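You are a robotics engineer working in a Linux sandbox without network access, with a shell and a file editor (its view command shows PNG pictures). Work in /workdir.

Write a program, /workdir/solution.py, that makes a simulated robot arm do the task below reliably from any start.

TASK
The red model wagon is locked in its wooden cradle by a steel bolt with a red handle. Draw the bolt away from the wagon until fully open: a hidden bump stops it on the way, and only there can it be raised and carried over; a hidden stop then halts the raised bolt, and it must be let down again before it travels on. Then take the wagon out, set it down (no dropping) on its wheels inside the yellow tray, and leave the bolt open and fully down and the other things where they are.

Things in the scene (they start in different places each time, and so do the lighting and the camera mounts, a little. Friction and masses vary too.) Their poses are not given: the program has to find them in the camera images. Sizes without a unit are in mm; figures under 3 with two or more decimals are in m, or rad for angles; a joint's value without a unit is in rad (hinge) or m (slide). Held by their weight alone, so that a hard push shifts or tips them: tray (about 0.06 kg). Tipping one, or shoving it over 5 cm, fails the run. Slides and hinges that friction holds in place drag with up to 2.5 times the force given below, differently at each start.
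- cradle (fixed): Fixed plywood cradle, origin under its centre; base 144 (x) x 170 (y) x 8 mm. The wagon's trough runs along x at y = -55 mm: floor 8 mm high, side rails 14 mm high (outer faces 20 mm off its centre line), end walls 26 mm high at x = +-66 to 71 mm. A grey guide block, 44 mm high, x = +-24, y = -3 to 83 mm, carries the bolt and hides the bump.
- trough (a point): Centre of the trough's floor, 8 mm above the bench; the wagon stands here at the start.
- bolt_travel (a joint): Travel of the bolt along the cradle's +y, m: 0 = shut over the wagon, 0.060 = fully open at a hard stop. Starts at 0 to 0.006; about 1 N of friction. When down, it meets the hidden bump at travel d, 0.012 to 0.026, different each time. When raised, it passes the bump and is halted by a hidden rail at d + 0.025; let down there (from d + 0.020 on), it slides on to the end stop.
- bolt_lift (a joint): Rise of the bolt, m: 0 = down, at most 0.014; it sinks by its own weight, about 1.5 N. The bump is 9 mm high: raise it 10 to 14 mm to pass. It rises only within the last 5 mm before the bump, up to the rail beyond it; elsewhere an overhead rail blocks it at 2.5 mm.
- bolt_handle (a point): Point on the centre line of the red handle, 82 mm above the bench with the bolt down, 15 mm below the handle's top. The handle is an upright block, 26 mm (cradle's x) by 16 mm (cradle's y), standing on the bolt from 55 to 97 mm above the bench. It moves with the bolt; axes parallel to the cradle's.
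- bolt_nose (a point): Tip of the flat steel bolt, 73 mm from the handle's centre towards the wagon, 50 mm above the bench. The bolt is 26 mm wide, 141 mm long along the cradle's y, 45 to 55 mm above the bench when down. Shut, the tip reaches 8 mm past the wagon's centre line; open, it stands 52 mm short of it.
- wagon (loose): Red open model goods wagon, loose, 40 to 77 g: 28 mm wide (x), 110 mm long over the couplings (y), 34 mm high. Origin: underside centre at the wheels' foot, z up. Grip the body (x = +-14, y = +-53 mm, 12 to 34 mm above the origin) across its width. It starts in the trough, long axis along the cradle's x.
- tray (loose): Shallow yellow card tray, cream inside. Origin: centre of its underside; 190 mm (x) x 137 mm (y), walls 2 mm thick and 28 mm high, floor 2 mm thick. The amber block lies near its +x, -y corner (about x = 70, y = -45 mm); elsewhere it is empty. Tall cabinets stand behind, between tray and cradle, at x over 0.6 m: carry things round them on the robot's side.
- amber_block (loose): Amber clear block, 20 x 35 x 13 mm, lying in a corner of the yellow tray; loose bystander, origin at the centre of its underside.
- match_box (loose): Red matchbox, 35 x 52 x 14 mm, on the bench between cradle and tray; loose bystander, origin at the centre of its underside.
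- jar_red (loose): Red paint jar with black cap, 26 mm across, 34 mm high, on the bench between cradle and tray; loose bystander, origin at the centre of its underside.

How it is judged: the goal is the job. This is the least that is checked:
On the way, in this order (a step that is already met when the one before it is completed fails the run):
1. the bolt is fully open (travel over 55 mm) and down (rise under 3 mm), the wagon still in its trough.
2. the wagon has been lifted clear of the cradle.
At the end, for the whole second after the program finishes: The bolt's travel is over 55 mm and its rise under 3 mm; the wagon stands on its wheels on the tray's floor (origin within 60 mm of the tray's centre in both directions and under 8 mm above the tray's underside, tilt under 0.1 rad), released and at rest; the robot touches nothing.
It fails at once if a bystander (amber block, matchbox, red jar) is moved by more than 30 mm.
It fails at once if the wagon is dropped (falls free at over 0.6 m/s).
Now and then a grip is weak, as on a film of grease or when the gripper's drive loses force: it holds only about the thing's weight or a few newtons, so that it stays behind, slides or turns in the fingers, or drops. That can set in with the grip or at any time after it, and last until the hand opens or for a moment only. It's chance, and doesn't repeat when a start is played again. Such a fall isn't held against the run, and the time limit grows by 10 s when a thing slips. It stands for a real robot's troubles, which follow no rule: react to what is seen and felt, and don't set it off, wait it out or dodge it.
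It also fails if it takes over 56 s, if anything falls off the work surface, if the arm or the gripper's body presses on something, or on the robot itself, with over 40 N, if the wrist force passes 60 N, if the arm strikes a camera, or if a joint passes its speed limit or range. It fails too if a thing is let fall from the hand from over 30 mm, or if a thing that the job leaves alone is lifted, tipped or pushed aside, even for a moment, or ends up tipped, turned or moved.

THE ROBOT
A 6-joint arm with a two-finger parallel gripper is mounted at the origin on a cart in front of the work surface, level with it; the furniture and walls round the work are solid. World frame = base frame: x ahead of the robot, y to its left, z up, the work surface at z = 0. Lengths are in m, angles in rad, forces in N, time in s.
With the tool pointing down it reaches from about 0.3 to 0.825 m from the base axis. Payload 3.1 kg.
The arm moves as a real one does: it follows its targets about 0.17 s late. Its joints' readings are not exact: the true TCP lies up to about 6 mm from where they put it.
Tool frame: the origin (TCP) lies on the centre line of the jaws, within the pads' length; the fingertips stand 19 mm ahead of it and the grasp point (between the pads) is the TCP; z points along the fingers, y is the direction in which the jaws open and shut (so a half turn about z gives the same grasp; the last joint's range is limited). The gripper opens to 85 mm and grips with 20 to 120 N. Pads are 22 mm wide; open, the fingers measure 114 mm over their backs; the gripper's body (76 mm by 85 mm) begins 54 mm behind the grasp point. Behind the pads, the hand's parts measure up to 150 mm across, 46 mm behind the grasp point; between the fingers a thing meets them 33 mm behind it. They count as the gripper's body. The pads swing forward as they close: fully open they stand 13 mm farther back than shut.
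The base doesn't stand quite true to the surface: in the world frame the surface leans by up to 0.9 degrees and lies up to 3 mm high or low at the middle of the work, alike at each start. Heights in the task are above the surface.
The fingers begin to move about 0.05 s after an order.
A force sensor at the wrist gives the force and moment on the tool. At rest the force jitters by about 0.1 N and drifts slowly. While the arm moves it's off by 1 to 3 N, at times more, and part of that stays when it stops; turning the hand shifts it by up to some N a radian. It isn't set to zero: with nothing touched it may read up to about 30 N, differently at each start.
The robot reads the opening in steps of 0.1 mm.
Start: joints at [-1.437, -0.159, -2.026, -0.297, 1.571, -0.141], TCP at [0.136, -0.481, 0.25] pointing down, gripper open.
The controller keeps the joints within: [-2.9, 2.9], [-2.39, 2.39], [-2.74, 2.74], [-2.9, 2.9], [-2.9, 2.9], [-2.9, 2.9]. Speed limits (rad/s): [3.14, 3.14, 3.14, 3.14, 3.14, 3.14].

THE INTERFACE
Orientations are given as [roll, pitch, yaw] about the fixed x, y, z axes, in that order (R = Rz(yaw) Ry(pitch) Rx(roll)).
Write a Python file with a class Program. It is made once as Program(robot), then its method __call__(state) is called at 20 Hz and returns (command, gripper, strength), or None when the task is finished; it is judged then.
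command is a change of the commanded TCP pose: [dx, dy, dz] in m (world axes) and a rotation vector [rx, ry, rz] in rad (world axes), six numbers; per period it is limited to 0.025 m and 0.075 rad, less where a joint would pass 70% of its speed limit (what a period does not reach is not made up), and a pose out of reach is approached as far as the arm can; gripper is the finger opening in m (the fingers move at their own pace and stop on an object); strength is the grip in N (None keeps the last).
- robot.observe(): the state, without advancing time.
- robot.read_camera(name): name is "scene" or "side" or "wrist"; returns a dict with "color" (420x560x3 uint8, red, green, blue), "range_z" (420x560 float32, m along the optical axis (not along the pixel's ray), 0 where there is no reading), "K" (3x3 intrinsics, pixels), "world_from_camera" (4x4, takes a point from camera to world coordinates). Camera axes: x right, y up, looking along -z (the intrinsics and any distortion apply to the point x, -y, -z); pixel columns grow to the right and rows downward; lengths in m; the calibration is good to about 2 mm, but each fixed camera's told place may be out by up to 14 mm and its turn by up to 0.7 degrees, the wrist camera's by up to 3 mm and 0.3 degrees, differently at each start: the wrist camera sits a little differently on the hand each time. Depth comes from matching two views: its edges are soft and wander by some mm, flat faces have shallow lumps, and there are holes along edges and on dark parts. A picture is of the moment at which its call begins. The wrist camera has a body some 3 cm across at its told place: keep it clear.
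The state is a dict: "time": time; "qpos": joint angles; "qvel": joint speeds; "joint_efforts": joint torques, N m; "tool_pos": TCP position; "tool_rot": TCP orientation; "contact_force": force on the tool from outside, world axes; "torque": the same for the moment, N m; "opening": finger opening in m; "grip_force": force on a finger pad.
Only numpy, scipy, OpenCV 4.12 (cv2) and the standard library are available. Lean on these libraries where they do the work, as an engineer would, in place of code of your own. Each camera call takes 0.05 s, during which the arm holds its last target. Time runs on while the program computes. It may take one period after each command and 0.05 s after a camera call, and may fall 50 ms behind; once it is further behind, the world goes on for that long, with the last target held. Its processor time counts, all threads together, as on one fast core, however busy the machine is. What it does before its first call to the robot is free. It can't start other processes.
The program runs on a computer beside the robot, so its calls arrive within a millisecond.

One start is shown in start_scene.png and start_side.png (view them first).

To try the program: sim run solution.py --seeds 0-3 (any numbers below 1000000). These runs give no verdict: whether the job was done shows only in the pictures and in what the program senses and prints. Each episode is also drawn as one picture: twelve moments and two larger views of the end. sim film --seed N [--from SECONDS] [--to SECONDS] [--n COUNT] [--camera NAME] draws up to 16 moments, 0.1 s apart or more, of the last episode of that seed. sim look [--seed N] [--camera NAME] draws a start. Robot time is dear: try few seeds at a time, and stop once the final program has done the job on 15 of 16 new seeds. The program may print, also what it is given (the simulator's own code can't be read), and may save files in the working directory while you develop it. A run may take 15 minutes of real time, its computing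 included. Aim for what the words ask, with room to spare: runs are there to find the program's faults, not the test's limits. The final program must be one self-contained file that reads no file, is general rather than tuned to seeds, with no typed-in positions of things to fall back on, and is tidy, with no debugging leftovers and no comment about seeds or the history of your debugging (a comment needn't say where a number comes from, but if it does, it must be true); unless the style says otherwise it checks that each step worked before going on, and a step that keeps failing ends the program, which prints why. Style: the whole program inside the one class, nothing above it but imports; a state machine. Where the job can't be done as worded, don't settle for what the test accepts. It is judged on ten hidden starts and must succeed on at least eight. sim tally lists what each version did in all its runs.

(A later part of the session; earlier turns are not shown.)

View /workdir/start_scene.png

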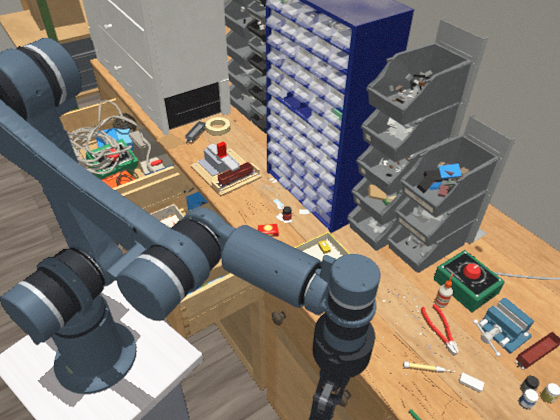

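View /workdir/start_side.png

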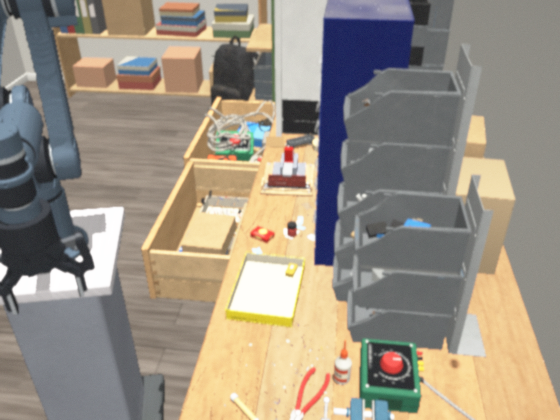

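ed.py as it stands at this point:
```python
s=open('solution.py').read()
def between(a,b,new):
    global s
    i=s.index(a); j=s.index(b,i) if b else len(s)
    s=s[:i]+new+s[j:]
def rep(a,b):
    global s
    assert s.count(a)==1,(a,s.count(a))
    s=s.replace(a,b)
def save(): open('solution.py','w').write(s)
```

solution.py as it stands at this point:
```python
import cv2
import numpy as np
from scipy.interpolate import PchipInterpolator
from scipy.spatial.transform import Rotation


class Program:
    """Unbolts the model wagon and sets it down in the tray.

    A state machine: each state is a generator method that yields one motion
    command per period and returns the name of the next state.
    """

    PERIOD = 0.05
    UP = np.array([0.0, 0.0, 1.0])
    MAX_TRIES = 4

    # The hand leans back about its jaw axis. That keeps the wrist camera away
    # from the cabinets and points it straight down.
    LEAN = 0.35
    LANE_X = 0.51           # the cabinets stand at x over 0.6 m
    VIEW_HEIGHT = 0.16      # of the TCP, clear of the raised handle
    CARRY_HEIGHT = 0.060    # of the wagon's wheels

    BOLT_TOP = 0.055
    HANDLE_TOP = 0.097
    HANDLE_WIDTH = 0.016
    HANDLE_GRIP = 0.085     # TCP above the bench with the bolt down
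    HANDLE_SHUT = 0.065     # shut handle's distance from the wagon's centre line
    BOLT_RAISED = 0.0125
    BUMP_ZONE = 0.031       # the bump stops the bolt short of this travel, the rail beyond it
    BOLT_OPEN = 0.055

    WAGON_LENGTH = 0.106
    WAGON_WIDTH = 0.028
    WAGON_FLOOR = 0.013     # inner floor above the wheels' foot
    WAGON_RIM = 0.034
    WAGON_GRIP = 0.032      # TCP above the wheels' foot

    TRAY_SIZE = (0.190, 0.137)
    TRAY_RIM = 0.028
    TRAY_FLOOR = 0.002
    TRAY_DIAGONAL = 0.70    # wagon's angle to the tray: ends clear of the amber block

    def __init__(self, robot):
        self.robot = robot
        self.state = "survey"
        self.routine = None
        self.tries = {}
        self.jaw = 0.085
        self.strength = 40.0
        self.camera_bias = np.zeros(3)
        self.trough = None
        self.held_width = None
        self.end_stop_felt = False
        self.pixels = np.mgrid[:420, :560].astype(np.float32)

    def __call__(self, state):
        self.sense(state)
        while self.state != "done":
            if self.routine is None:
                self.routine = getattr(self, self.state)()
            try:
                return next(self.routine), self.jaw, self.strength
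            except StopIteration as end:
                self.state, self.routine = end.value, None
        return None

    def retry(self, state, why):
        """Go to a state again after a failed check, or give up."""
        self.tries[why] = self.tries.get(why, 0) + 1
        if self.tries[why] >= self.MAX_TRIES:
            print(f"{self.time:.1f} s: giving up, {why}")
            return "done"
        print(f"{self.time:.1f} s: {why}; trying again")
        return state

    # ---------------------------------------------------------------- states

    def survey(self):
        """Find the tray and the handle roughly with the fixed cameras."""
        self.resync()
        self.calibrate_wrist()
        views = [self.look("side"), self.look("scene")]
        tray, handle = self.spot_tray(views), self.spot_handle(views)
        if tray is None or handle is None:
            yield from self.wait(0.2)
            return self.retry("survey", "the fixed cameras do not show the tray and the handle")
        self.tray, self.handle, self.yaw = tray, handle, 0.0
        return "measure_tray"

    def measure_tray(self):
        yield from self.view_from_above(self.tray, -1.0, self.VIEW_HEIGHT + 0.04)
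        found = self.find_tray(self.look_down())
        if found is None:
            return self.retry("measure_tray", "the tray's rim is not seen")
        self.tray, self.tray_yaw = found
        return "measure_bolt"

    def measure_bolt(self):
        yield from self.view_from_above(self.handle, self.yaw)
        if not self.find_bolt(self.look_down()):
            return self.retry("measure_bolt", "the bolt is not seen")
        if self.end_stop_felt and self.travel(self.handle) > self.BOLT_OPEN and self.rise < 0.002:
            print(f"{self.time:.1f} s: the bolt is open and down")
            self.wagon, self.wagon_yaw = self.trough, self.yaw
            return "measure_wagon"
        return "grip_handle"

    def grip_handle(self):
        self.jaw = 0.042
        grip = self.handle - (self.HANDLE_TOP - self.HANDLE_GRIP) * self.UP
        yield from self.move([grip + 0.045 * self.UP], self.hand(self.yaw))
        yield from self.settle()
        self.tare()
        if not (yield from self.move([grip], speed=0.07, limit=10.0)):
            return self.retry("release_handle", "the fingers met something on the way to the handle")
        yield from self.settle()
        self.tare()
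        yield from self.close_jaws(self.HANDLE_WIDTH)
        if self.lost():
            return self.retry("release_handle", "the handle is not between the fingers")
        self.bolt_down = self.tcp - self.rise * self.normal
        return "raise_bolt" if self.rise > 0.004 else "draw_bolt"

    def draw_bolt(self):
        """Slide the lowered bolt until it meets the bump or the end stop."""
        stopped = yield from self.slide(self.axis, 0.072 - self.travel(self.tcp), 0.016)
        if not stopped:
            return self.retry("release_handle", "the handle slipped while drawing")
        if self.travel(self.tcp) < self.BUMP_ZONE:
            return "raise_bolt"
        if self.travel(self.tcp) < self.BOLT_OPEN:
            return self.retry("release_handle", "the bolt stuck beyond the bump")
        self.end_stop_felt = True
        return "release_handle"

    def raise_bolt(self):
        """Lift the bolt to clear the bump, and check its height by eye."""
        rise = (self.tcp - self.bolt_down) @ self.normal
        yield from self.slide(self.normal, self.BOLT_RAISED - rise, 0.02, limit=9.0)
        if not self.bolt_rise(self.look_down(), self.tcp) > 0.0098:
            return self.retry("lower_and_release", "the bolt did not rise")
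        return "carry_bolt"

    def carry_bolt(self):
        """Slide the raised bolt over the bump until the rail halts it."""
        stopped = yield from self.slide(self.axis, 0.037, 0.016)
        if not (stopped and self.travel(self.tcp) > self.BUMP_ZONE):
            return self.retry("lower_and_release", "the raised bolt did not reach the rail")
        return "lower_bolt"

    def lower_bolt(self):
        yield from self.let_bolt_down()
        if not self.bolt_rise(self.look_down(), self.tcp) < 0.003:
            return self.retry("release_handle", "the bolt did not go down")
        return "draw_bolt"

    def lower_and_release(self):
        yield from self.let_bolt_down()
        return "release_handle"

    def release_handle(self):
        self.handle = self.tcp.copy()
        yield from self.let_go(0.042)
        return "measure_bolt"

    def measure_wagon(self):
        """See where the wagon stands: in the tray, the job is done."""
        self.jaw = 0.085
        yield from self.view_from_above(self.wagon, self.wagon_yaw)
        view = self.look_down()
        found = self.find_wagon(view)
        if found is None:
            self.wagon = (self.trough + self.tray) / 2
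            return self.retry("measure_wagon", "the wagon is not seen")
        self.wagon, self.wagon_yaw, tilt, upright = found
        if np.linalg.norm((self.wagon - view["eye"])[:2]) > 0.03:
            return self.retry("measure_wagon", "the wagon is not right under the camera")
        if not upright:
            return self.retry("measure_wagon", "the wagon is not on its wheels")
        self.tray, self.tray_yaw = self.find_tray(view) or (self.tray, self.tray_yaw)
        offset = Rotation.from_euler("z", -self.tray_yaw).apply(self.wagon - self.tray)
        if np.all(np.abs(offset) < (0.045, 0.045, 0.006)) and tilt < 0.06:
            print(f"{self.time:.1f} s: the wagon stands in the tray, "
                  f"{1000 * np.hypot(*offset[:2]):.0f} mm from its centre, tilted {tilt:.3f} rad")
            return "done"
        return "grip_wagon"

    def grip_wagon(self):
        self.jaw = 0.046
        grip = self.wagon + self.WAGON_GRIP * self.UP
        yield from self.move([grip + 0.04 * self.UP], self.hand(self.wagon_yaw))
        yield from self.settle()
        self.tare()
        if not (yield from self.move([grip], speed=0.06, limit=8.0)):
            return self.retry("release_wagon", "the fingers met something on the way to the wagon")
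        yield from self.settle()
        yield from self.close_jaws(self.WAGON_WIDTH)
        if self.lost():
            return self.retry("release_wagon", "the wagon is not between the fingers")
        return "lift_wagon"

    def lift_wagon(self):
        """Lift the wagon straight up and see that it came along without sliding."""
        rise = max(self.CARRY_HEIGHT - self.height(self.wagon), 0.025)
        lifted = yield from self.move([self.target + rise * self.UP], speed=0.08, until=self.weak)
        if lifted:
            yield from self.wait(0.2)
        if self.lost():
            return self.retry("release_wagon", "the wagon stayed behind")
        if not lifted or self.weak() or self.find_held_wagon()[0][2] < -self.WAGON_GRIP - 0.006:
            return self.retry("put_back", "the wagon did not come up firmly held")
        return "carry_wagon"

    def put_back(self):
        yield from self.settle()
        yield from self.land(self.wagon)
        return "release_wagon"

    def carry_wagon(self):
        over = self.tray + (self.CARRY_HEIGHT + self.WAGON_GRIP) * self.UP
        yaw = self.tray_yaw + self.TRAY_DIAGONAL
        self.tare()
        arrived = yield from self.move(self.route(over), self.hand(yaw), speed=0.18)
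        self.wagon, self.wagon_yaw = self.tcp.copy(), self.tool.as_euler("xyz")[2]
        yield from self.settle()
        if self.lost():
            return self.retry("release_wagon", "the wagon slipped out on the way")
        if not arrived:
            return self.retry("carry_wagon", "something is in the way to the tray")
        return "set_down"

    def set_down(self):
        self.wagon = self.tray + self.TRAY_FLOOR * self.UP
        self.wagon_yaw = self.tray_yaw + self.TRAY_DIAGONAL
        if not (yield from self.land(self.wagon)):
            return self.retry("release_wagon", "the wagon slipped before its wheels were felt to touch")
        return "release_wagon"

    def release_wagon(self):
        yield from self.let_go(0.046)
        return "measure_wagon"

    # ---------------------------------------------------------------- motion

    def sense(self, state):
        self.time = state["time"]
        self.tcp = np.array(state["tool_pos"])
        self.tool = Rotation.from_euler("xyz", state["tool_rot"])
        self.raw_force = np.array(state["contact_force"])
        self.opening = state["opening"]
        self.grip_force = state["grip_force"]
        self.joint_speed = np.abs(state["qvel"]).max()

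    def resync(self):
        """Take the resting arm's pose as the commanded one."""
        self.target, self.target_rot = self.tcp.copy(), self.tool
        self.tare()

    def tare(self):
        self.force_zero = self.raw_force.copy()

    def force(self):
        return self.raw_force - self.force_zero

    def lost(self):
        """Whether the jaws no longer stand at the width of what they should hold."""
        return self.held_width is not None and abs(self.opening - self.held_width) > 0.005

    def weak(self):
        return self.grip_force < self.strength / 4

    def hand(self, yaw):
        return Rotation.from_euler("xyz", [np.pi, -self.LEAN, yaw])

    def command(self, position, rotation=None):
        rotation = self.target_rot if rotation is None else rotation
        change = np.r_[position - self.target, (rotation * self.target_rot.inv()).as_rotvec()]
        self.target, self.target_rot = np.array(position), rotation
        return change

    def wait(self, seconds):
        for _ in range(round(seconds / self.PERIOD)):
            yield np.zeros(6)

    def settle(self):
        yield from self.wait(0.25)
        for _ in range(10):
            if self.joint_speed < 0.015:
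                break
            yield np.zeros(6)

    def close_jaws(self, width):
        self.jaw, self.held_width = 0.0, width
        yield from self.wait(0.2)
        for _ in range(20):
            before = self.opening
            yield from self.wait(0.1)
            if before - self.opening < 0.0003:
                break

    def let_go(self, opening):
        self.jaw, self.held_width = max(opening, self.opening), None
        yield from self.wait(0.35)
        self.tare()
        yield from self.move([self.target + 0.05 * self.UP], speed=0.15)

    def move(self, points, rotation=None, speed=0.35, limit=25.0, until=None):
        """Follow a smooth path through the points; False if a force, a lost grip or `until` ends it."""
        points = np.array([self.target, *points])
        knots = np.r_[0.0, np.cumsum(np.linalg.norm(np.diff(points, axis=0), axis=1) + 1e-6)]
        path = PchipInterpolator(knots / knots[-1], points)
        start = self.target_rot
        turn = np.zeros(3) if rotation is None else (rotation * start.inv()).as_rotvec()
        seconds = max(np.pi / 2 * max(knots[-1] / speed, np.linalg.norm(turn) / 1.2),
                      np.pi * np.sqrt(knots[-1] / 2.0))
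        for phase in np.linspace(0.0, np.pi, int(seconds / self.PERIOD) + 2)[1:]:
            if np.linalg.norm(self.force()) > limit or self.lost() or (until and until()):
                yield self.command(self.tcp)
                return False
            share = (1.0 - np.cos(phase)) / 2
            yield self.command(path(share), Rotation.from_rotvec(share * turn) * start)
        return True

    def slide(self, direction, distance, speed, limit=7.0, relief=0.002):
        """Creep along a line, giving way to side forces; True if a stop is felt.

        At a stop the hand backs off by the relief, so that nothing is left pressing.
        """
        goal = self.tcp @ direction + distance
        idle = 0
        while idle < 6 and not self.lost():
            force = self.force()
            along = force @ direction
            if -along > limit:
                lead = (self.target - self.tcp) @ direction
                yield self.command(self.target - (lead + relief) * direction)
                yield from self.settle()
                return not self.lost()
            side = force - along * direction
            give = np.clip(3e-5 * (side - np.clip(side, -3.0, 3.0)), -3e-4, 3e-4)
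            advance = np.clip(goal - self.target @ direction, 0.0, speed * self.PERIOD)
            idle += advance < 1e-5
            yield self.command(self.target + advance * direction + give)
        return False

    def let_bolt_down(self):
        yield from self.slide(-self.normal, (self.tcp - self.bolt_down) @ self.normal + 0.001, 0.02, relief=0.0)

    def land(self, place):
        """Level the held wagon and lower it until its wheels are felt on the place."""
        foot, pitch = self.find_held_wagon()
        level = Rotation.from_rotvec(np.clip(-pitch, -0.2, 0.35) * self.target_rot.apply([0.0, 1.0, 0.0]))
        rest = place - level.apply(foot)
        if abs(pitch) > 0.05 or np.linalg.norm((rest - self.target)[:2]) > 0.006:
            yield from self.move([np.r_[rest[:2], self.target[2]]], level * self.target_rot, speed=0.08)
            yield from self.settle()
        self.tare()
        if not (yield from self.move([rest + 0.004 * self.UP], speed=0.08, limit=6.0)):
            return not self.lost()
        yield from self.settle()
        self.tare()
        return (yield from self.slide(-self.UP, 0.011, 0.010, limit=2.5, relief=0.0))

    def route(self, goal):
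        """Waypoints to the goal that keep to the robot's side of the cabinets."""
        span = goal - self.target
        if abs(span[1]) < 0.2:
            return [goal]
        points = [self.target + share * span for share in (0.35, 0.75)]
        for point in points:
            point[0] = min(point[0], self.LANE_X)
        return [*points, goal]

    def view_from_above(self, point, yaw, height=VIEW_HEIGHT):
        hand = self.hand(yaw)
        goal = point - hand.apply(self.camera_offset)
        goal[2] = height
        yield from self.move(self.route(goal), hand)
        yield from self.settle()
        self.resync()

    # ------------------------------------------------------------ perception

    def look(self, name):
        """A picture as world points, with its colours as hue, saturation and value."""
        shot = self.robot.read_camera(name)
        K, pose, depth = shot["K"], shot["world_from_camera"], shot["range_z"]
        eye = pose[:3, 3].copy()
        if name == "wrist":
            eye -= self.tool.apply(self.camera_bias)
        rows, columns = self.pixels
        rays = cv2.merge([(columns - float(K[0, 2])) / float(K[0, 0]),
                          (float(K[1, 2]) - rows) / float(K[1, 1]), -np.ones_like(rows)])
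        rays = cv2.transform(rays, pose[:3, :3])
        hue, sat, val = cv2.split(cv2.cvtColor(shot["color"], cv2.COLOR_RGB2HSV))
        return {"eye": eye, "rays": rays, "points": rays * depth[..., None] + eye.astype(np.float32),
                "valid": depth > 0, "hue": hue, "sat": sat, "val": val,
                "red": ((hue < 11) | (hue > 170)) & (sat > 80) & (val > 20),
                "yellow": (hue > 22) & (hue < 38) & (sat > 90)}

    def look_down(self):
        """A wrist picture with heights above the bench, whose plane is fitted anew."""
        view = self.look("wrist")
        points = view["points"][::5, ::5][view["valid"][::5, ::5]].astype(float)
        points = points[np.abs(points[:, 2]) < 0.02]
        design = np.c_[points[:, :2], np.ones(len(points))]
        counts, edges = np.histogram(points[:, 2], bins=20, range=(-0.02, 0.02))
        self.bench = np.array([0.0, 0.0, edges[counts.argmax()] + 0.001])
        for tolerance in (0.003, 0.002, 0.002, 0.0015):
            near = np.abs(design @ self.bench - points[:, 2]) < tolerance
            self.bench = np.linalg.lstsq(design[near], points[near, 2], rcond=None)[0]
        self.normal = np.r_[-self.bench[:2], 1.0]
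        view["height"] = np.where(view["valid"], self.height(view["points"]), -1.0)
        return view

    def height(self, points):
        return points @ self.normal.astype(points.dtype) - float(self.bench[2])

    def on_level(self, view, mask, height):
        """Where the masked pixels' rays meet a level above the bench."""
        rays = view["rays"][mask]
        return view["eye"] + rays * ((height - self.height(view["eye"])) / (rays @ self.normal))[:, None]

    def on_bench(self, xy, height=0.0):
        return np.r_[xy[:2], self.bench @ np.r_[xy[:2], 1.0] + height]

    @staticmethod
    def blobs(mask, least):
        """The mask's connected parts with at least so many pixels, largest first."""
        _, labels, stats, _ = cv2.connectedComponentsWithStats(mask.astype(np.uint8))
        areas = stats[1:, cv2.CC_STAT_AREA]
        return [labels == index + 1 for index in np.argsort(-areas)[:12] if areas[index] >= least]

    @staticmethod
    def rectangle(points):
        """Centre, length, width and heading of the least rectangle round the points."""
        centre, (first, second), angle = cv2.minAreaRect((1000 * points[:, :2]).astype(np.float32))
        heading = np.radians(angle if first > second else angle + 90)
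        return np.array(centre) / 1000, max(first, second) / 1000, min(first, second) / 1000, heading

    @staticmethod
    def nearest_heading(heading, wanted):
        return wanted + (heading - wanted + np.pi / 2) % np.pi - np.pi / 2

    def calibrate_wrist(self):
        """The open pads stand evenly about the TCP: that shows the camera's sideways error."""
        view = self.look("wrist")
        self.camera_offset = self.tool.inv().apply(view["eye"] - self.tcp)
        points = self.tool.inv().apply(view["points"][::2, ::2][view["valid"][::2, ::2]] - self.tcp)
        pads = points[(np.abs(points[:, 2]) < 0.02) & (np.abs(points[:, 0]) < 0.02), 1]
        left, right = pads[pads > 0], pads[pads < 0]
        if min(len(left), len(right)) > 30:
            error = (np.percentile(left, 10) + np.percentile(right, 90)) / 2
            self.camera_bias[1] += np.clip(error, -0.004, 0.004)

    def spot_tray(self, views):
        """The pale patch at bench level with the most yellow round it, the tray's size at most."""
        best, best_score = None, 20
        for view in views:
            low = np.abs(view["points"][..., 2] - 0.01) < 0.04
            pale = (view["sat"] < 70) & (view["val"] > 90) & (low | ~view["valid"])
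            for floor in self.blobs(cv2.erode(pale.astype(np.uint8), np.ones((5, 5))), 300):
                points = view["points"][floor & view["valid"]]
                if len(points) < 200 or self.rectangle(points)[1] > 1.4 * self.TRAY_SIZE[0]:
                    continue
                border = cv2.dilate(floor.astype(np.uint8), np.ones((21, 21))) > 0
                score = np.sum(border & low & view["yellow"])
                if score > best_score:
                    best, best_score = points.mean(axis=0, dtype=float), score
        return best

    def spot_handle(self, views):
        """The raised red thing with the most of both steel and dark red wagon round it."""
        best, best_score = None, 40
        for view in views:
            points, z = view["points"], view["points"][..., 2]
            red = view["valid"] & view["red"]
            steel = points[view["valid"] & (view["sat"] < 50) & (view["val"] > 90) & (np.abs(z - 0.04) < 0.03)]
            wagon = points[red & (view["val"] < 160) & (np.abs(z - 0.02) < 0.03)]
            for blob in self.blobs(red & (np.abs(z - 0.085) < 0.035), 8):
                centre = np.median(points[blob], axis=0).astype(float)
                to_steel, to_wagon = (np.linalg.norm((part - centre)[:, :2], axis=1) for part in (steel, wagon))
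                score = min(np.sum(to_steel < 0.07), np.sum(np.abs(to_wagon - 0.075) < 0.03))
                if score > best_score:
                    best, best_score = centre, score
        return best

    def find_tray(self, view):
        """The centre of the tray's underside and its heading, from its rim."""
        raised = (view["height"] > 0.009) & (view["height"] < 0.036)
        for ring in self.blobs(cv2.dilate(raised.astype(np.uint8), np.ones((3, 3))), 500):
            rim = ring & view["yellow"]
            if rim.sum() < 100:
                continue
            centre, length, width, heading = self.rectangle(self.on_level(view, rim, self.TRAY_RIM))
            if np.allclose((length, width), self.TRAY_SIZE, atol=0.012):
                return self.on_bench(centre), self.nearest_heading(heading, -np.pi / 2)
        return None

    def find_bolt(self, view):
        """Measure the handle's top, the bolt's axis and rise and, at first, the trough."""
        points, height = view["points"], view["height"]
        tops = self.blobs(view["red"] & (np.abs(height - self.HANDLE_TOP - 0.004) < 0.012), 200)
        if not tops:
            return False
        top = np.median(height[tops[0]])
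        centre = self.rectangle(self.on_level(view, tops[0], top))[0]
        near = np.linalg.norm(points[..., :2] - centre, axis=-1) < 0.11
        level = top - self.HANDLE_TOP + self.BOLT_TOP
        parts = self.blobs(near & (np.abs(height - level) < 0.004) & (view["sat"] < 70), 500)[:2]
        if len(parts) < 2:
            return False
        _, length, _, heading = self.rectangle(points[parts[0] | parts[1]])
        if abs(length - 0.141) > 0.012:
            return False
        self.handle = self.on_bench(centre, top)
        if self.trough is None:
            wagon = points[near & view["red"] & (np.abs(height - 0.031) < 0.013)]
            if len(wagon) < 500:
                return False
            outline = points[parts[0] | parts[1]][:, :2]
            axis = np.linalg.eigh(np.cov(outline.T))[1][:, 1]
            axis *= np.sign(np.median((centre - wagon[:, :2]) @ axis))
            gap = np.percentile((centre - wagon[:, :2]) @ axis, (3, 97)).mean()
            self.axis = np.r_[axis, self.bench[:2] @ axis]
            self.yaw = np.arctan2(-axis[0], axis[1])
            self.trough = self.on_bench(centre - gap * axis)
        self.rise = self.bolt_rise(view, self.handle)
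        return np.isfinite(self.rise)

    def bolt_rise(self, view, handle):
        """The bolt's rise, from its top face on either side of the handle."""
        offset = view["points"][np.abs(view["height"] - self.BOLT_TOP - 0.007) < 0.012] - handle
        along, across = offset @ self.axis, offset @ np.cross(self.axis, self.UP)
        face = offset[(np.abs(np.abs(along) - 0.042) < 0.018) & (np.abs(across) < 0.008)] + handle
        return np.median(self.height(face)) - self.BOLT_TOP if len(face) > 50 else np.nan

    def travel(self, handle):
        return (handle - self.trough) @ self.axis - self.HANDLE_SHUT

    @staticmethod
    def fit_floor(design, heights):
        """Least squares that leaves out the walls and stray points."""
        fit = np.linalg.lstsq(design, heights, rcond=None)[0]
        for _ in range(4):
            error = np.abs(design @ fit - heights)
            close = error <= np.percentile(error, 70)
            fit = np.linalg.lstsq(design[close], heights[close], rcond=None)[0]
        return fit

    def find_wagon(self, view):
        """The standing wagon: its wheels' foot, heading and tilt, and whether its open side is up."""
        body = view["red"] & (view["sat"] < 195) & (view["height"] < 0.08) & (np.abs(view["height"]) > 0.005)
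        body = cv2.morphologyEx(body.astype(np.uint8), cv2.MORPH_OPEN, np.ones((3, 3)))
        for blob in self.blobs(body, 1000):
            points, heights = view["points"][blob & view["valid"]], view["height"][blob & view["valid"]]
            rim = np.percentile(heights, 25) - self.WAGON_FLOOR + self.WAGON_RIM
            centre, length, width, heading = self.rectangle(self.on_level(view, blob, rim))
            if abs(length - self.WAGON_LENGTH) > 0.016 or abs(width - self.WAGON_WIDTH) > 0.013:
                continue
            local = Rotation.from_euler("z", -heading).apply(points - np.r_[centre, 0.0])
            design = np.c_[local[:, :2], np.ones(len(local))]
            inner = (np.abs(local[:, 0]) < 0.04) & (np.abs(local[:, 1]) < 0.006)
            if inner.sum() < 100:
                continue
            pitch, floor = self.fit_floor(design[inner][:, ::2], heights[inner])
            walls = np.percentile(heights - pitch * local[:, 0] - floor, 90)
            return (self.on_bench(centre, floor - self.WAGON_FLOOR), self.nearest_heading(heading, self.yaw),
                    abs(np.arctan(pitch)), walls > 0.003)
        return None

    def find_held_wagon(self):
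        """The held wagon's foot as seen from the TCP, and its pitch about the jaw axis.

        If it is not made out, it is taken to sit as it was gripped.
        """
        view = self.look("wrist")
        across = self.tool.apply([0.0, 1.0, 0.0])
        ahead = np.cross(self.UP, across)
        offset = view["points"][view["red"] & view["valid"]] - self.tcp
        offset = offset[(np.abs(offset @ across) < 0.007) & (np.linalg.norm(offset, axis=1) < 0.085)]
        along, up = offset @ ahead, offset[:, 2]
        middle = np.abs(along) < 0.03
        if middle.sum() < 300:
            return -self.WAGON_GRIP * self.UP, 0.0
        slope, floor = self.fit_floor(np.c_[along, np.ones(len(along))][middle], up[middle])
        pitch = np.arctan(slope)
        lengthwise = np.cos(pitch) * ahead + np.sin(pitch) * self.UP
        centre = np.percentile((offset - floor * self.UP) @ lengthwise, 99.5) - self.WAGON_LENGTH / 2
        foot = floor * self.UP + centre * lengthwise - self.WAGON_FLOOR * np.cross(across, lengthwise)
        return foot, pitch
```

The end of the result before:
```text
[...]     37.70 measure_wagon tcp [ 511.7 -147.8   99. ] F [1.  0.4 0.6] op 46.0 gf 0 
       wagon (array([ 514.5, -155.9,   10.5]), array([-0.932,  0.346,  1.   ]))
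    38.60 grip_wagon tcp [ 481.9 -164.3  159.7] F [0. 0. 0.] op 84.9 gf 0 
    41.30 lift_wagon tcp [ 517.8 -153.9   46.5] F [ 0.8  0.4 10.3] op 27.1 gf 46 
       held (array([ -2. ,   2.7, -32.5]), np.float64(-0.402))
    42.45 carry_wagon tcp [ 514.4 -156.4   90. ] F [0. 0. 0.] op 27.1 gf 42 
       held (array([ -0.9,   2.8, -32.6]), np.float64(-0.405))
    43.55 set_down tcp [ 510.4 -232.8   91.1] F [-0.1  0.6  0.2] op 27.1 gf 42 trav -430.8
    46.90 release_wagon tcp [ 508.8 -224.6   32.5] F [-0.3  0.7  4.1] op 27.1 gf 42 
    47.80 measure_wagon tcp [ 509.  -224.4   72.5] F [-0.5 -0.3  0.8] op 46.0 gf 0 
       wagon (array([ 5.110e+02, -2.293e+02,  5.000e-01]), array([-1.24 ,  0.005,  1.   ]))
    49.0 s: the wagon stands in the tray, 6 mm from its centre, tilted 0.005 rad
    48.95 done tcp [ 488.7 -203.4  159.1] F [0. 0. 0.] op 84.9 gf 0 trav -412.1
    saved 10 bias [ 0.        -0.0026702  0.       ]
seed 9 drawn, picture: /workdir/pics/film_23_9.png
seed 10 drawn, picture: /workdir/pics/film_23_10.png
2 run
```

```bash
cd /workdir; python3 - <<'E'
from ed import *
rep('''        rise = (self.tcp - self.bolt_down) @ self.normal
        yield from self.slide(self.normal, self.BOLT_RAISED - rise, 0.02, limit=9.0)
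''','''        lag = 0.0
        for _ in range(3):
            missing = self.BOLT_RAISED - (self.tcp - self.bolt_down) @ self.normal
            if missing < 0.0015 or (yield from self.slide(self.normal, missing + lag, 0.02, limit=9.0)):
                break
            lag = (self.target - self.tcp) @ self.normal  # what joint friction held back
''')
between('        self.camera_bias = np.zeros(3)','        self.pixels','''        self.held_width = None                  # of what the jaws should be holding
        self.target = self.target_rot = None    # commanded TCP pose
        self.force_zero = None
        self.camera_offset = None               # wrist camera in the tool frame
        self.camera_bias = np.zeros(3)
        self.bench = self.normal = None         # bench plane near the hand
        self.tray = self.tray_yaw = None
        self.trough = self.axis = self.yaw = None   # cradle: bolt's direction and heading
        self.handle = self.rise = self.bolt_down = None
        self.end_stop_felt = False
        self.wagon = self.wagon_yaw = None
''')
rep('''        self.routine = None
        self.tries''','''        self.routine = None
        self.tries''')
rep('''        yield from self.view_from_above(self.tray, -1.0, self.VIEW_HEIGHT + 0.04)''','''        yaw = self.TRAY_DIAGONAL - np.pi / 2
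        yield from self.view_from_above(self.tray, yaw, self.VIEW_HEIGHT + 0.04)''')
save()
E
cat solution.py
```

```text
import cv2
import numpy as np
from scipy.interpolate import PchipInterpolator
from scipy.spatial.transform import Rotation


class Program:
    """Unbolts the model wagon and sets it down in the tray.

    A state machine: each state is a generator method that yields one motion
    command per period and returns the name of the next state.
    """

    PERIOD = 0.05
    UP = np.array([0.0, 0.0, 1.0])
    MAX_TRIES = 4

    # The hand leans back about its jaw axis. That keeps the wrist camera away
    # from the cabinets and points it straight down.
    LEAN = 0.35
    LANE_X = 0.51           # the cabinets stand at x over 0.6 m
    VIEW_HEIGHT = 0.16      # of the TCP, clear of the raised handle
    CARRY_HEIGHT = 0.060    # of the wagon's wheels

    BOLT_TOP = 0.055
    HANDLE_TOP = 0.097
    HANDLE_WIDTH = 0.016
    HANDLE_GRIP = 0.085     # TCP above the bench with the bolt down
    HANDLE_SHUT = 0.065     # shut handle's distance from the wagon's centre line
    BOLT_RAISED = 0.0125
    BUMP_ZONE = 0.031       # the bump stops the bolt short of this travel, the rail beyond it
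    BOLT_OPEN = 0.055

    WAGON_LENGTH = 0.106
    WAGON_WIDTH = 0.028
    WAGON_FLOOR = 0.013     # inner floor above the wheels' foot
    WAGON_RIM = 0.034
    WAGON_GRIP = 0.032      # TCP above the wheels' foot

    TRAY_SIZE = (0.190, 0.137)
    TRAY_RIM = 0.028
    TRAY_FLOOR = 0.002
    TRAY_DIAGONAL = 0.70    # wagon's angle to the tray: ends clear of the amber block

    def __init__(self, robot):
        self.robot = robot
        self.state = "survey"
        self.routine = None
        self.tries = {}
        self.jaw = 0.085
        self.strength = 40.0
        self.held_width = None                  # of what the jaws should be holding
        self.target = self.target_rot = None    # commanded TCP pose
        self.force_zero = None
        self.camera_offset = None               # wrist camera in the tool frame
        self.camera_bias = np.zeros(3)
        self.bench = self.normal = None         # bench plane near the hand
        self.tray = self.tray_yaw = None
        self.trough = self.axis = self.yaw = None   # cradle: bolt's direction and heading
        self.handle = self.rise = self.bolt_down = None
        self.end_stop_felt = False
        self.wagon = self.wagon_yaw = None
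        self.pixels = np.mgrid[:420, :560].astype(np.float32)

    def __call__(self, state):
        self.sense(state)
        while self.state != "done":
            if self.routine is None:
                self.routine = getattr(self, self.state)()
            try:
                return next(self.routine), self.jaw, self.strength
            except StopIteration as end:
                self.state, self.routine = end.value, None
        return None

    def retry(self, state, why):
        """Go to a state again after a failed check, or give up."""
        self.tries[why] = self.tries.get(why, 0) + 1
        if self.tries[why] >= self.MAX_TRIES:
            print(f"{self.time:.1f} s: giving up, {why}")
            return "done"
        print(f"{self.time:.1f} s: {why}; trying again")
        return state

    # ---------------------------------------------------------------- states

    def survey(self):
        """Find the tray and the handle roughly with the fixed cameras."""
        self.resync()
        self.calibrate_wrist()
        views = [self.look("side"), self.look("scene")]
        tray, handle = self.spot_tray(views), self.spot_handle(views)
        if tray is None or handle is None:
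            yield from self.wait(0.2)
            return self.retry("survey", "the fixed cameras do not show the tray and the handle")
        self.tray, self.handle, self.yaw = tray, handle, 0.0
        return "measure_tray"

    def measure_tray(self):
        yaw = self.TRAY_DIAGONAL - np.pi / 2
        yield from self.view_from_above(self.tray, yaw, self.VIEW_HEIGHT + 0.04)
        found = self.find_tray(self.look_down())
        if found is None:
            return self.retry("measure_tray", "the tray's rim is not seen")
        self.tray, self.tray_yaw = found
        return "measure_bolt"

    def measure_bolt(self):
        yield from self.view_from_above(self.handle, self.yaw)
        if not self.find_bolt(self.look_down()):
            return self.retry("measure_bolt", "the bolt is not seen")
        if self.end_stop_felt and self.travel(self.handle) > self.BOLT_OPEN and self.rise < 0.002:
            print(f"{self.time:.1f} s: the bolt is open and down")
            self.wagon, self.wagon_yaw = self.trough, self.yaw
            return "measure_wagon"
        return "grip_handle"

    def grip_handle(self):
        self.jaw = 0.042
        grip = self.handle - (self.HANDLE_TOP - self.HANDLE_GRIP) * self.UP
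        yield from self.move([grip + 0.045 * self.UP], self.hand(self.yaw))
        yield from self.settle()
        self.tare()
        if not (yield from self.move([grip], speed=0.07, limit=10.0)):
            return self.retry("release_handle", "the fingers met something on the way to the handle")
        yield from self.settle()
        self.tare()
        yield from self.close_jaws(self.HANDLE_WIDTH)
        if self.lost():
            return self.retry("release_handle", "the handle is not between the fingers")
        self.bolt_down = self.tcp - self.rise * self.normal
        return "raise_bolt" if self.rise > 0.004 else "draw_bolt"

    def draw_bolt(self):
        """Slide the lowered bolt until it meets the bump or the end stop."""
        stopped = yield from self.slide(self.axis, 0.072 - self.travel(self.tcp), 0.016)
        if not stopped:
            return self.retry("release_handle", "the handle slipped while drawing")
        if self.travel(self.tcp) < self.BUMP_ZONE:
            return "raise_bolt"
        if self.travel(self.tcp) < self.BOLT_OPEN:
            return self.retry("release_handle", "the bolt stuck beyond the bump")
        self.end_stop_felt = True
        return "release_handle"

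    def raise_bolt(self):
        """Lift the bolt to clear the bump, and check its height by eye."""
        lag = 0.0
        for _ in range(3):
            missing = self.BOLT_RAISED - (self.tcp - self.bolt_down) @ self.normal
            if missing < 0.0015 or (yield from self.slide(self.normal, missing + lag, 0.02, limit=9.0)):
                break
            lag = (self.target - self.tcp) @ self.normal  # what joint friction held back
        if not self.bolt_rise(self.look_down(), self.tcp) > 0.0098:
            return self.retry("lower_and_release", "the bolt did not rise")
        return "carry_bolt"

    def carry_bolt(self):
        """Slide the raised bolt over the bump until the rail halts it."""
        stopped = yield from self.slide(self.axis, 0.037, 0.016)
        if not (stopped and self.travel(self.tcp) > self.BUMP_ZONE):
            return self.retry("lower_and_release", "the raised bolt did not reach the rail")
        return "lower_bolt"

    def lower_bolt(self):
        yield from self.let_bolt_down()
        if not self.bolt_rise(self.look_down(), self.tcp) < 0.003:
            return self.retry("release_handle", "the bolt did not go down")
        return "draw_bolt"

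    def lower_and_release(self):
        yield from self.let_bolt_down()
        return "release_handle"

    def release_handle(self):
        self.handle = self.tcp.copy()
        yield from self.let_go(0.042)
        return "measure_bolt"

    def measure_wagon(self):
        """See where the wagon stands: in the tray, the job is done."""
        self.jaw = 0.085
        yield from self.view_from_above(self.wagon, self.wagon_yaw)
        view = self.look_down()
        found = self.find_wagon(view)
        if found is None:
            self.wagon = (self.trough + self.tray) / 2
            return self.retry("measure_wagon", "the wagon is not seen")
        self.wagon, self.wagon_yaw, tilt, upright = found
        if np.linalg.norm((self.wagon - view["eye"])[:2]) > 0.03:
            return self.retry("measure_wagon", "the wagon is not right under the camera")
        if not upright:
            return self.retry("measure_wagon", "the wagon is not on its wheels")
        self.tray, self.tray_yaw = self.find_tray(view) or (self.tray, self.tray_yaw)
        offset = Rotation.from_euler("z", -self.tray_yaw).apply(self.wagon - self.tray)
        if np.all(np.abs(offset) < (0.045, 0.045, 0.006)) and tilt < 0.06:
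            print(f"{self.time:.1f} s: the wagon stands in the tray, "
                  f"{1000 * np.hypot(*offset[:2]):.0f} mm from its centre, tilted {tilt:.3f} rad")
            return "done"
        return "grip_wagon"

    def grip_wagon(self):
        self.jaw = 0.046
        grip = self.wagon + self.WAGON_GRIP * self.UP
        yield from self.move([grip + 0.04 * self.UP], self.hand(self.wagon_yaw))
        yield from self.settle()
        self.tare()
        if not (yield from self.move([grip], speed=0.06, limit=8.0)):
            return self.retry("release_wagon", "the fingers met something on the way to the wagon")
        yield from self.settle()
        yield from self.close_jaws(self.WAGON_WIDTH)
        if self.lost():
            return self.retry("release_wagon", "the wagon is not between the fingers")
        return "lift_wagon"

    def lift_wagon(self):
        """Lift the wagon straight up and see that it came along without sliding."""
        rise = max(self.CARRY_HEIGHT - self.height(self.wagon), 0.025)
        lifted = yield from self.move([self.target + rise * self.UP], speed=0.08, until=self.weak)
        if lifted:
            yield from self.wait(0.2)
        if self.lost():
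            return self.retry("release_wagon", "the wagon stayed behind")
        if not lifted or self.weak() or self.find_held_wagon()[0][2] < -self.WAGON_GRIP - 0.006:
            return self.retry("put_back", "the wagon did not come up firmly held")
        return "carry_wagon"

    def put_back(self):
        yield from self.settle()
        yield from self.land(self.wagon)
        return "release_wagon"

    def carry_wagon(self):
        over = self.tray + (self.CARRY_HEIGHT + self.WAGON_GRIP) * self.UP
        yaw = self.tray_yaw + self.TRAY_DIAGONAL
        self.tare()
        arrived = yield from self.move(self.route(over), self.hand(yaw), speed=0.18)
        self.wagon, self.wagon_yaw = self.tcp.copy(), self.tool.as_euler("xyz")[2]
        yield from self.settle()
        if self.lost():
            return self.retry("release_wagon", "the wagon slipped out on the way")
        if not arrived:
            return self.retry("carry_wagon", "something is in the way to the tray")
        return "set_down"

    def set_down(self):
        self.wagon = self.tray + self.TRAY_FLOOR * self.UP
        self.wagon_yaw = self.tray_yaw + self.TRAY_DIAGONAL
        if not (yield from self.land(self.wagon)):
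            return self.retry("release_wagon", "the wagon slipped before its wheels were felt to touch")
        return "release_wagon"

    def release_wagon(self):
        yield from self.let_go(0.046)
        return "measure_wagon"

    # ---------------------------------------------------------------- motion

    def sense(self, state):
        self.time = state["time"]
        self.tcp = np.array(state["tool_pos"])
        self.tool = Rotation.from_euler("xyz", state["tool_rot"])
        self.raw_force = np.array(state["contact_force"])
        self.opening = state["opening"]
        self.grip_force = state["grip_force"]
        self.joint_speed = np.abs(state["qvel"]).max()

    def resync(self):
        """Take the resting arm's pose as the commanded one."""
        self.target, self.target_rot = self.tcp.copy(), self.tool
        self.tare()

    def tare(self):
        self.force_zero = self.raw_force.copy()

    def force(self):
        return self.raw_force - self.force_zero

    def lost(self):
        """Whether the jaws no longer stand at the width of what they should hold."""
        return self.held_width is not None and abs(self.opening - self.held_width) > 0.005

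    def weak(self):
        return self.grip_force < self.strength / 4

    def hand(self, yaw):
        return Rotation.from_euler("xyz", [np.pi, -self.LEAN, yaw])

    def command(self, position, rotation=None):
        rotation = self.target_rot if rotation is None else rotation
        change = np.r_[position - self.target, (rotation * self.target_rot.inv()).as_rotvec()]
        self.target, self.target_rot = np.array(position), rotation
        return change

    def wait(self, seconds):
        for _ in range(round(seconds / self.PERIOD)):
            yield np.zeros(6)

    def settle(self):
        yield from self.wait(0.25)
        for _ in range(10):
            if self.joint_speed < 0.015:
                break
            yield np.zeros(6)

    def close_jaws(self, width):
        self.jaw, self.held_width = 0.0, width
        yield from self.wait(0.2)
        for _ in range(20):
            before = self.opening
            yield from self.wait(0.1)
            if before - self.opening < 0.0003:
                break

    def let_go(self, opening):
        self.jaw, self.held_width = max(opening, self.opening), None
        yield from self.wait(0.35)
        self.tare()
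        yield from self.move([self.target + 0.05 * self.UP], speed=0.15)

    def move(self, points, rotation=None, speed=0.35, limit=25.0, until=None):
        """Follow a smooth path through the points; False if a force, a lost grip or `until` ends it."""
        points = np.array([self.target, *points])
        knots = np.r_[0.0, np.cumsum(np.linalg.norm(np.diff(points, axis=0), axis=1) + 1e-6)]
        path = PchipInterpolator(knots / knots[-1], points)
        start = self.target_rot
        turn = np.zeros(3) if rotation is None else (rotation * start.inv()).as_rotvec()
        seconds = max(np.pi / 2 * max(knots[-1] / speed, np.linalg.norm(turn) / 1.2),
                      np.pi * np.sqrt(knots[-1] / 2.0))
        for phase in np.linspace(0.0, np.pi, int(seconds / self.PERIOD) + 2)[1:]:
            if np.linalg.norm(self.force()) > limit or self.lost() or (until and until()):
                yield self.command(self.tcp)
                return False
            share = (1.0 - np.cos(phase)) / 2
            yield self.command(path(share), Rotation.from_rotvec(share * turn) * start)
        return True

    def slide(self, direction, distance, speed, limit=7.0, relief=0.002):
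        """Creep along a line, giving way to side forces; True if a stop is felt.

        At a stop the hand backs off by the relief, so that nothing is left pressing.
        """
        goal = self.tcp @ direction + distance
        idle = 0
        while idle < 6 and not self.lost():
            force = self.force()
            along = force @ direction
            if -along > limit:
                lead = (self.target - self.tcp) @ direction
                yield self.command(self.target - (lead + relief) * direction)
                yield from self.settle()
                return not self.lost()
            side = force - along * direction
            give = np.clip(3e-5 * (side - np.clip(side, -3.0, 3.0)), -3e-4, 3e-4)
            advance = np.clip(goal - self.target @ direction, 0.0, speed * self.PERIOD)
            idle += advance < 1e-5
            yield self.command(self.target + advance * direction + give)
        return False

    def let_bolt_down(self):
        yield from self.slide(-self.normal, (self.tcp - self.bolt_down) @ self.normal + 0.001, 0.02, relief=0.0)

    def land(self, place):
        """Level the held wagon and lower it until its wheels are felt on the place."""
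        foot, pitch = self.find_held_wagon()
        level = Rotation.from_rotvec(np.clip(-pitch, -0.2, 0.35) * self.target_rot.apply([0.0, 1.0, 0.0]))
        rest = place - level.apply(foot)
        if abs(pitch) > 0.05 or np.linalg.norm((rest - self.target)[:2]) > 0.006:
            yield from self.move([np.r_[rest[:2], self.target[2]]], level * self.target_rot, speed=0.08)
            yield from self.settle()
        self.tare()
        if not (yield from self.move([rest + 0.004 * self.UP], speed=0.08, limit=6.0)):
            return not self.lost()
        yield from self.settle()
        self.tare()
        return (yield from self.slide(-self.UP, 0.011, 0.010, limit=2.5, relief=0.0))

    def route(self, goal):
        """Waypoints to the goal that keep to the robot's side of the cabinets."""
        span = goal - self.target
        if abs(span[1]) < 0.2:
            return [goal]
        points = [self.target + share * span for share in (0.35, 0.75)]
        for point in points:
            point[0] = min(point[0], self.LANE_X)
        return [*points, goal]

    def view_from_above(self, point, yaw, height=VIEW_HEIGHT):
        hand = self.hand(yaw)
        goal = point - hand.apply(self.camera_offset)
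        goal[2] = height
        yield from self.move(self.route(goal), hand)
        yield from self.settle()
        self.resync()

    # ------------------------------------------------------------ perception

    def look(self, name):
        """A picture as world points, with its colours as hue, saturation and value."""
        shot = self.robot.read_camera(name)
        K, pose, depth = shot["K"], shot["world_from_camera"], shot["range_z"]
        eye = pose[:3, 3].copy()
        if name == "wrist":
            eye -= self.tool.apply(self.camera_bias)
        rows, columns = self.pixels
        rays = cv2.merge([(columns - float(K[0, 2])) / float(K[0, 0]),
                          (float(K[1, 2]) - rows) / float(K[1, 1]), -np.ones_like(rows)])
        rays = cv2.transform(rays, pose[:3, :3])
        hue, sat, val = cv2.split(cv2.cvtColor(shot["color"], cv2.COLOR_RGB2HSV))
        return {"eye": eye, "rays": rays, "points": rays * depth[..., None] + eye.astype(np.float32),
                "valid": depth > 0, "hue": hue, "sat": sat, "val": val,
                "red": ((hue < 11) | (hue > 170)) & (sat > 80) & (val > 20),
                "yellow": (hue > 22) & (hue < 38) & (sat > 90)}

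    def look_down(self):
        """A wrist picture with heights above the bench, whose plane is fitted anew."""
        view = self.look("wrist")
        points = view["points"][::5, ::5][view["valid"][::5, ::5]].astype(float)
        points = points[np.abs(points[:, 2]) < 0.02]
        design = np.c_[points[:, :2], np.ones(len(points))]
        counts, edges = np.histogram(points[:, 2], bins=20, range=(-0.02, 0.02))
        self.bench = np.array([0.0, 0.0, edges[counts.argmax()] + 0.001])
        for tolerance in (0.003, 0.002, 0.002, 0.0015):
            near = np.abs(design @ self.bench - points[:, 2]) < tolerance
            self.bench = np.linalg.lstsq(design[near], points[near, 2], rcond=None)[0]
        self.normal = np.r_[-self.bench[:2], 1.0]
        view["height"] = np.where(view["valid"], self.height(view["points"]), -1.0)
        return view

    def height(self, points):
        return points @ self.normal.astype(points.dtype) - float(self.bench[2])

    def on_level(self, view, mask, height):
        """Where the masked pixels' rays meet a level above the bench."""
        rays = view["rays"][mask]
        return view["eye"] + rays * ((height - self.height(view["eye"])) / (rays @ self.normal))[:, None]

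    def on_bench(self, xy, height=0.0):
        return np.r_[xy[:2], self.bench @ np.r_[xy[:2], 1.0] + height]

    @staticmethod
    def blobs(mask, least):
        """The mask's connected parts with at least so many pixels, largest first."""
        _, labels, stats, _ = cv2.connectedComponentsWithStats(mask.astype(np.uint8))
        areas = stats[1:, cv2.CC_STAT_AREA]
        return [labels == index + 1 for index in np.argsort(-areas)[:12] if areas[index] >= least]

    @staticmethod
    def rectangle(points):
        """Centre, length, width and heading of the least rectangle round the points."""
        centre, (first, second), angle = cv2.minAreaRect((1000 * points[:, :2]).astype(np.float32))
        heading = np.radians(angle if first > second else angle + 90)
        return np.array(centre) / 1000, max(first, second) / 1000, min(first, second) / 1000, heading

    @staticmethod
    def nearest_heading(heading, wanted):
        return wanted + (heading - wanted + np.pi / 2) % np.pi - np.pi / 2

    def calibrate_wrist(self):
        """The open pads stand evenly about the TCP: that shows the camera's sideways error."""
        view = self.look("wrist")
        self.camera_offset = self.tool.inv().apply(view["eye"] - self.tcp)
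        points = self.tool.inv().apply(view["points"][::2, ::2][view["valid"][::2, ::2]] - self.tcp)
        pads = points[(np.abs(points[:, 2]) < 0.02) & (np.abs(points[:, 0]) < 0.02), 1]
        left, right = pads[pads > 0], pads[pads < 0]
        if min(len(left), len(right)) > 30:
            error = (np.percentile(left, 10) + np.percentile(right, 90)) / 2
            self.camera_bias[1] += np.clip(error, -0.004, 0.004)

    def spot_tray(self, views):
        """The pale patch at bench level with the most yellow round it, the tray's size at most."""
        best, best_score = None, 20
        for view in views:
            low = np.abs(view["points"][..., 2] - 0.01) < 0.04
            pale = (view["sat"] < 70) & (view["val"] > 90) & (low | ~view["valid"])
            for floor in self.blobs(cv2.erode(pale.astype(np.uint8), np.ones((5, 5))), 300):
                points = view["points"][floor & view["valid"]]
                if len(points) < 200 or self.rectangle(points)[1] > 1.4 * self.TRAY_SIZE[0]:
                    continue
                border = cv2.dilate(floor.astype(np.uint8), np.ones((21, 21))) > 0
                score = np.sum(border & low & view["yellow"])
                if score > best_score:
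                    best, best_score = points.mean(axis=0, dtype=float), score
        return best

    def spot_handle(self, views):
        """The raised red thing with the most of both steel and dark red wagon round it."""
        best, best_score = None, 40
        for view in views:
            points, z = view["points"], view["points"][..., 2]
            red = view["valid"] & view["red"]
            steel = points[view["valid"] & (view["sat"] < 50) & (view["val"] > 90) & (np.abs(z - 0.04) < 0.03)]
            wagon = points[red & (view["val"] < 160) & (np.abs(z - 0.02) < 0.03)]
            for blob in self.blobs(red & (np.abs(z - 0.085) < 0.035), 8):
                centre = np.median(points[blob], axis=0).astype(float)
                to_steel, to_wagon = (np.linalg.norm((part - centre)[:, :2], axis=1) for part in (steel, wagon))
                score = min(np.sum(to_steel < 0.07), np.sum(np.abs(to_wagon - 0.075) < 0.03))
                if score > best_score:
                    best, best_score = centre, score
        return best

    def find_tray(self, view):
        """The centre of the tray's underside and its heading, from its rim."""
        raised = (view["height"] > 0.009) & (view["height"] < 0.036)
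        for ring in self.blobs(cv2.dilate(raised.astype(np.uint8), np.ones((3, 3))), 500):
            rim = ring & view["yellow"]
            if rim.sum() < 100:
                continue
            centre, length, width, heading = self.rectangle(self.on_level(view, rim, self.TRAY_RIM))
            if np.allclose((length, width), self.TRAY_SIZE, atol=0.012):
                return self.on_bench(centre), self.nearest_heading(heading, -np.pi / 2)
        return None

    def find_bolt(self, view):
        """Measure the handle's top, the bolt's axis and rise and, at first, the trough."""
        points, height = view["points"], view["height"]
        tops = self.blobs(view["red"] & (np.abs(height - self.HANDLE_TOP - 0.004) < 0.012), 200)
        if not tops:
            return False
        top = np.median(height[tops[0]])
        centre = self.rectangle(self.on_level(view, tops[0], top))[0]
        near = np.linalg.norm(points[..., :2] - centre, axis=-1) < 0.11
        level = top - self.HANDLE_TOP + self.BOLT_TOP
        parts = self.blobs(near & (np.abs(height - level) < 0.004) & (view["sat"] < 70), 500)[:2]
        if len(parts) < 2:
            return False
        _, length, _, heading = self.rectangle(points[parts[0] | parts[1]])
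        if abs(length - 0.141) > 0.012:
            return False
        self.handle = self.on_bench(centre, top)
        if self.trough is None:
            wagon = points[near & view["red"] & (np.abs(height - 0.031) < 0.013)]
            if len(wagon) < 500:
                return False
            outline = points[parts[0] | parts[1]][:, :2]
            axis = np.linalg.eigh(np.cov(outline.T))[1][:, 1]
            axis *= np.sign(np.median((centre - wagon[:, :2]) @ axis))
            gap = np.percentile((centre - wagon[:, :2]) @ axis, (3, 97)).mean()
            self.axis = np.r_[axis, self.bench[:2] @ axis]
            self.yaw = np.arctan2(-axis[0], axis[1])
            self.trough = self.on_bench(centre - gap * axis)
        self.rise = self.bolt_rise(view, self.handle)
        return np.isfinite(self.rise)

    def bolt_rise(self, view, handle):
        """The bolt's rise, from its top face on either side of the handle."""
        offset = view["points"][np.abs(view["height"] - self.BOLT_TOP - 0.007) < 0.012] - handle
        along, across = offset @ self.axis, offset @ np.cross(self.axis, self.UP)
        face = offset[(np.abs(np.abs(along) - 0.042) < 0.018) & (np.abs(across) < 0.008)] + handle
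        return np.median(self.height(face)) - self.BOLT_TOP if len(face) > 50 else np.nan

    def travel(self, handle):
        return (handle - self.trough) @ self.axis - self.HANDLE_SHUT

    @staticmethod
    def fit_floor(design, heights):
        """Least squares that leaves out the walls and stray points."""
        fit = np.linalg.lstsq(design, heights, rcond=None)[0]
        for _ in range(4):
            error = np.abs(design @ fit - heights)
            close = error <= np.percentile(error, 70)
            fit = np.linalg.lstsq(design[close], heights[close], rcond=None)[0]
        return fit

    def find_wagon(self, view):
        """The standing wagon: its wheels' foot, heading and tilt, and whether its open side is up."""
        body = view["red"] & (view["sat"] < 195) & (view["height"] < 0.08) & (np.abs(view["height"]) > 0.005)
        body = cv2.morphologyEx(body.astype(np.uint8), cv2.MORPH_OPEN, np.ones((3, 3)))
        for blob in self.blobs(body, 1000):
            points, heights = view["points"][blob & view["valid"]], view["height"][blob & view["valid"]]
            rim = np.percentile(heights, 25) - self.WAGON_FLOOR + self.WAGON_RIM
            centre, length, width, heading = self.rectangle(self.on_level(view, blob, rim))
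            if abs(length - self.WAGON_LENGTH) > 0.016 or abs(width - self.WAGON_WIDTH) > 0.013:
                continue
            local = Rotation.from_euler("z", -heading).apply(points - np.r_[centre, 0.0])
            design = np.c_[local[:, :2], np.ones(len(local))]
            inner = (np.abs(local[:, 0]) < 0.04) & (np.abs(local[:, 1]) < 0.006)
            if inner.sum() < 100:
                continue
            pitch, floor = self.fit_floor(design[inner][:, ::2], heights[inner])
            walls = np.percentile(heights - pitch * local[:, 0] - floor, 90)
            return (self.on_bench(centre, floor - self.WAGON_FLOOR), self.nearest_heading(heading, self.yaw),
                    abs(np.arctan(pitch)), walls > 0.003)
        return None

    def find_held_wagon(self):
        """The held wagon's foot as seen from the TCP, and its pitch about the jaw axis.

        If it is not made out, it is taken to sit as it was gripped.
        """
        view = self.look("wrist")
        across = self.tool.apply([0.0, 1.0, 0.0])
        ahead = np.cross(self.UP, across)
        offset = view["points"][view["red"] & view["valid"]] - self.tcp
        offset = offset[(np.abs(offset @ across) < 0.007) & (np.linalg.norm(offset, axis=1) < 0.085)]
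        along, up = offset @ ahead, offset[:, 2]
        middle = np.abs(along) < 0.03
        if middle.sum() < 300:
            return -self.WAGON_GRIP * self.UP, 0.0
        slope, floor = self.fit_floor(np.c_[along, np.ones(len(along))][middle], up[middle])
        pitch = np.arctan(slope)
        lengthwise = np.cos(pitch) * ahead + np.sin(pitch) * self.UP
        centre = np.percentile((offset - floor * self.UP) @ lengthwise, 99.5) - self.WAGON_LENGTH / 2
        foot = floor * self.UP + centre * lengthwise - self.WAGON_FLOOR * np.cross(across, lengthwise)
        return foot, pitch
```

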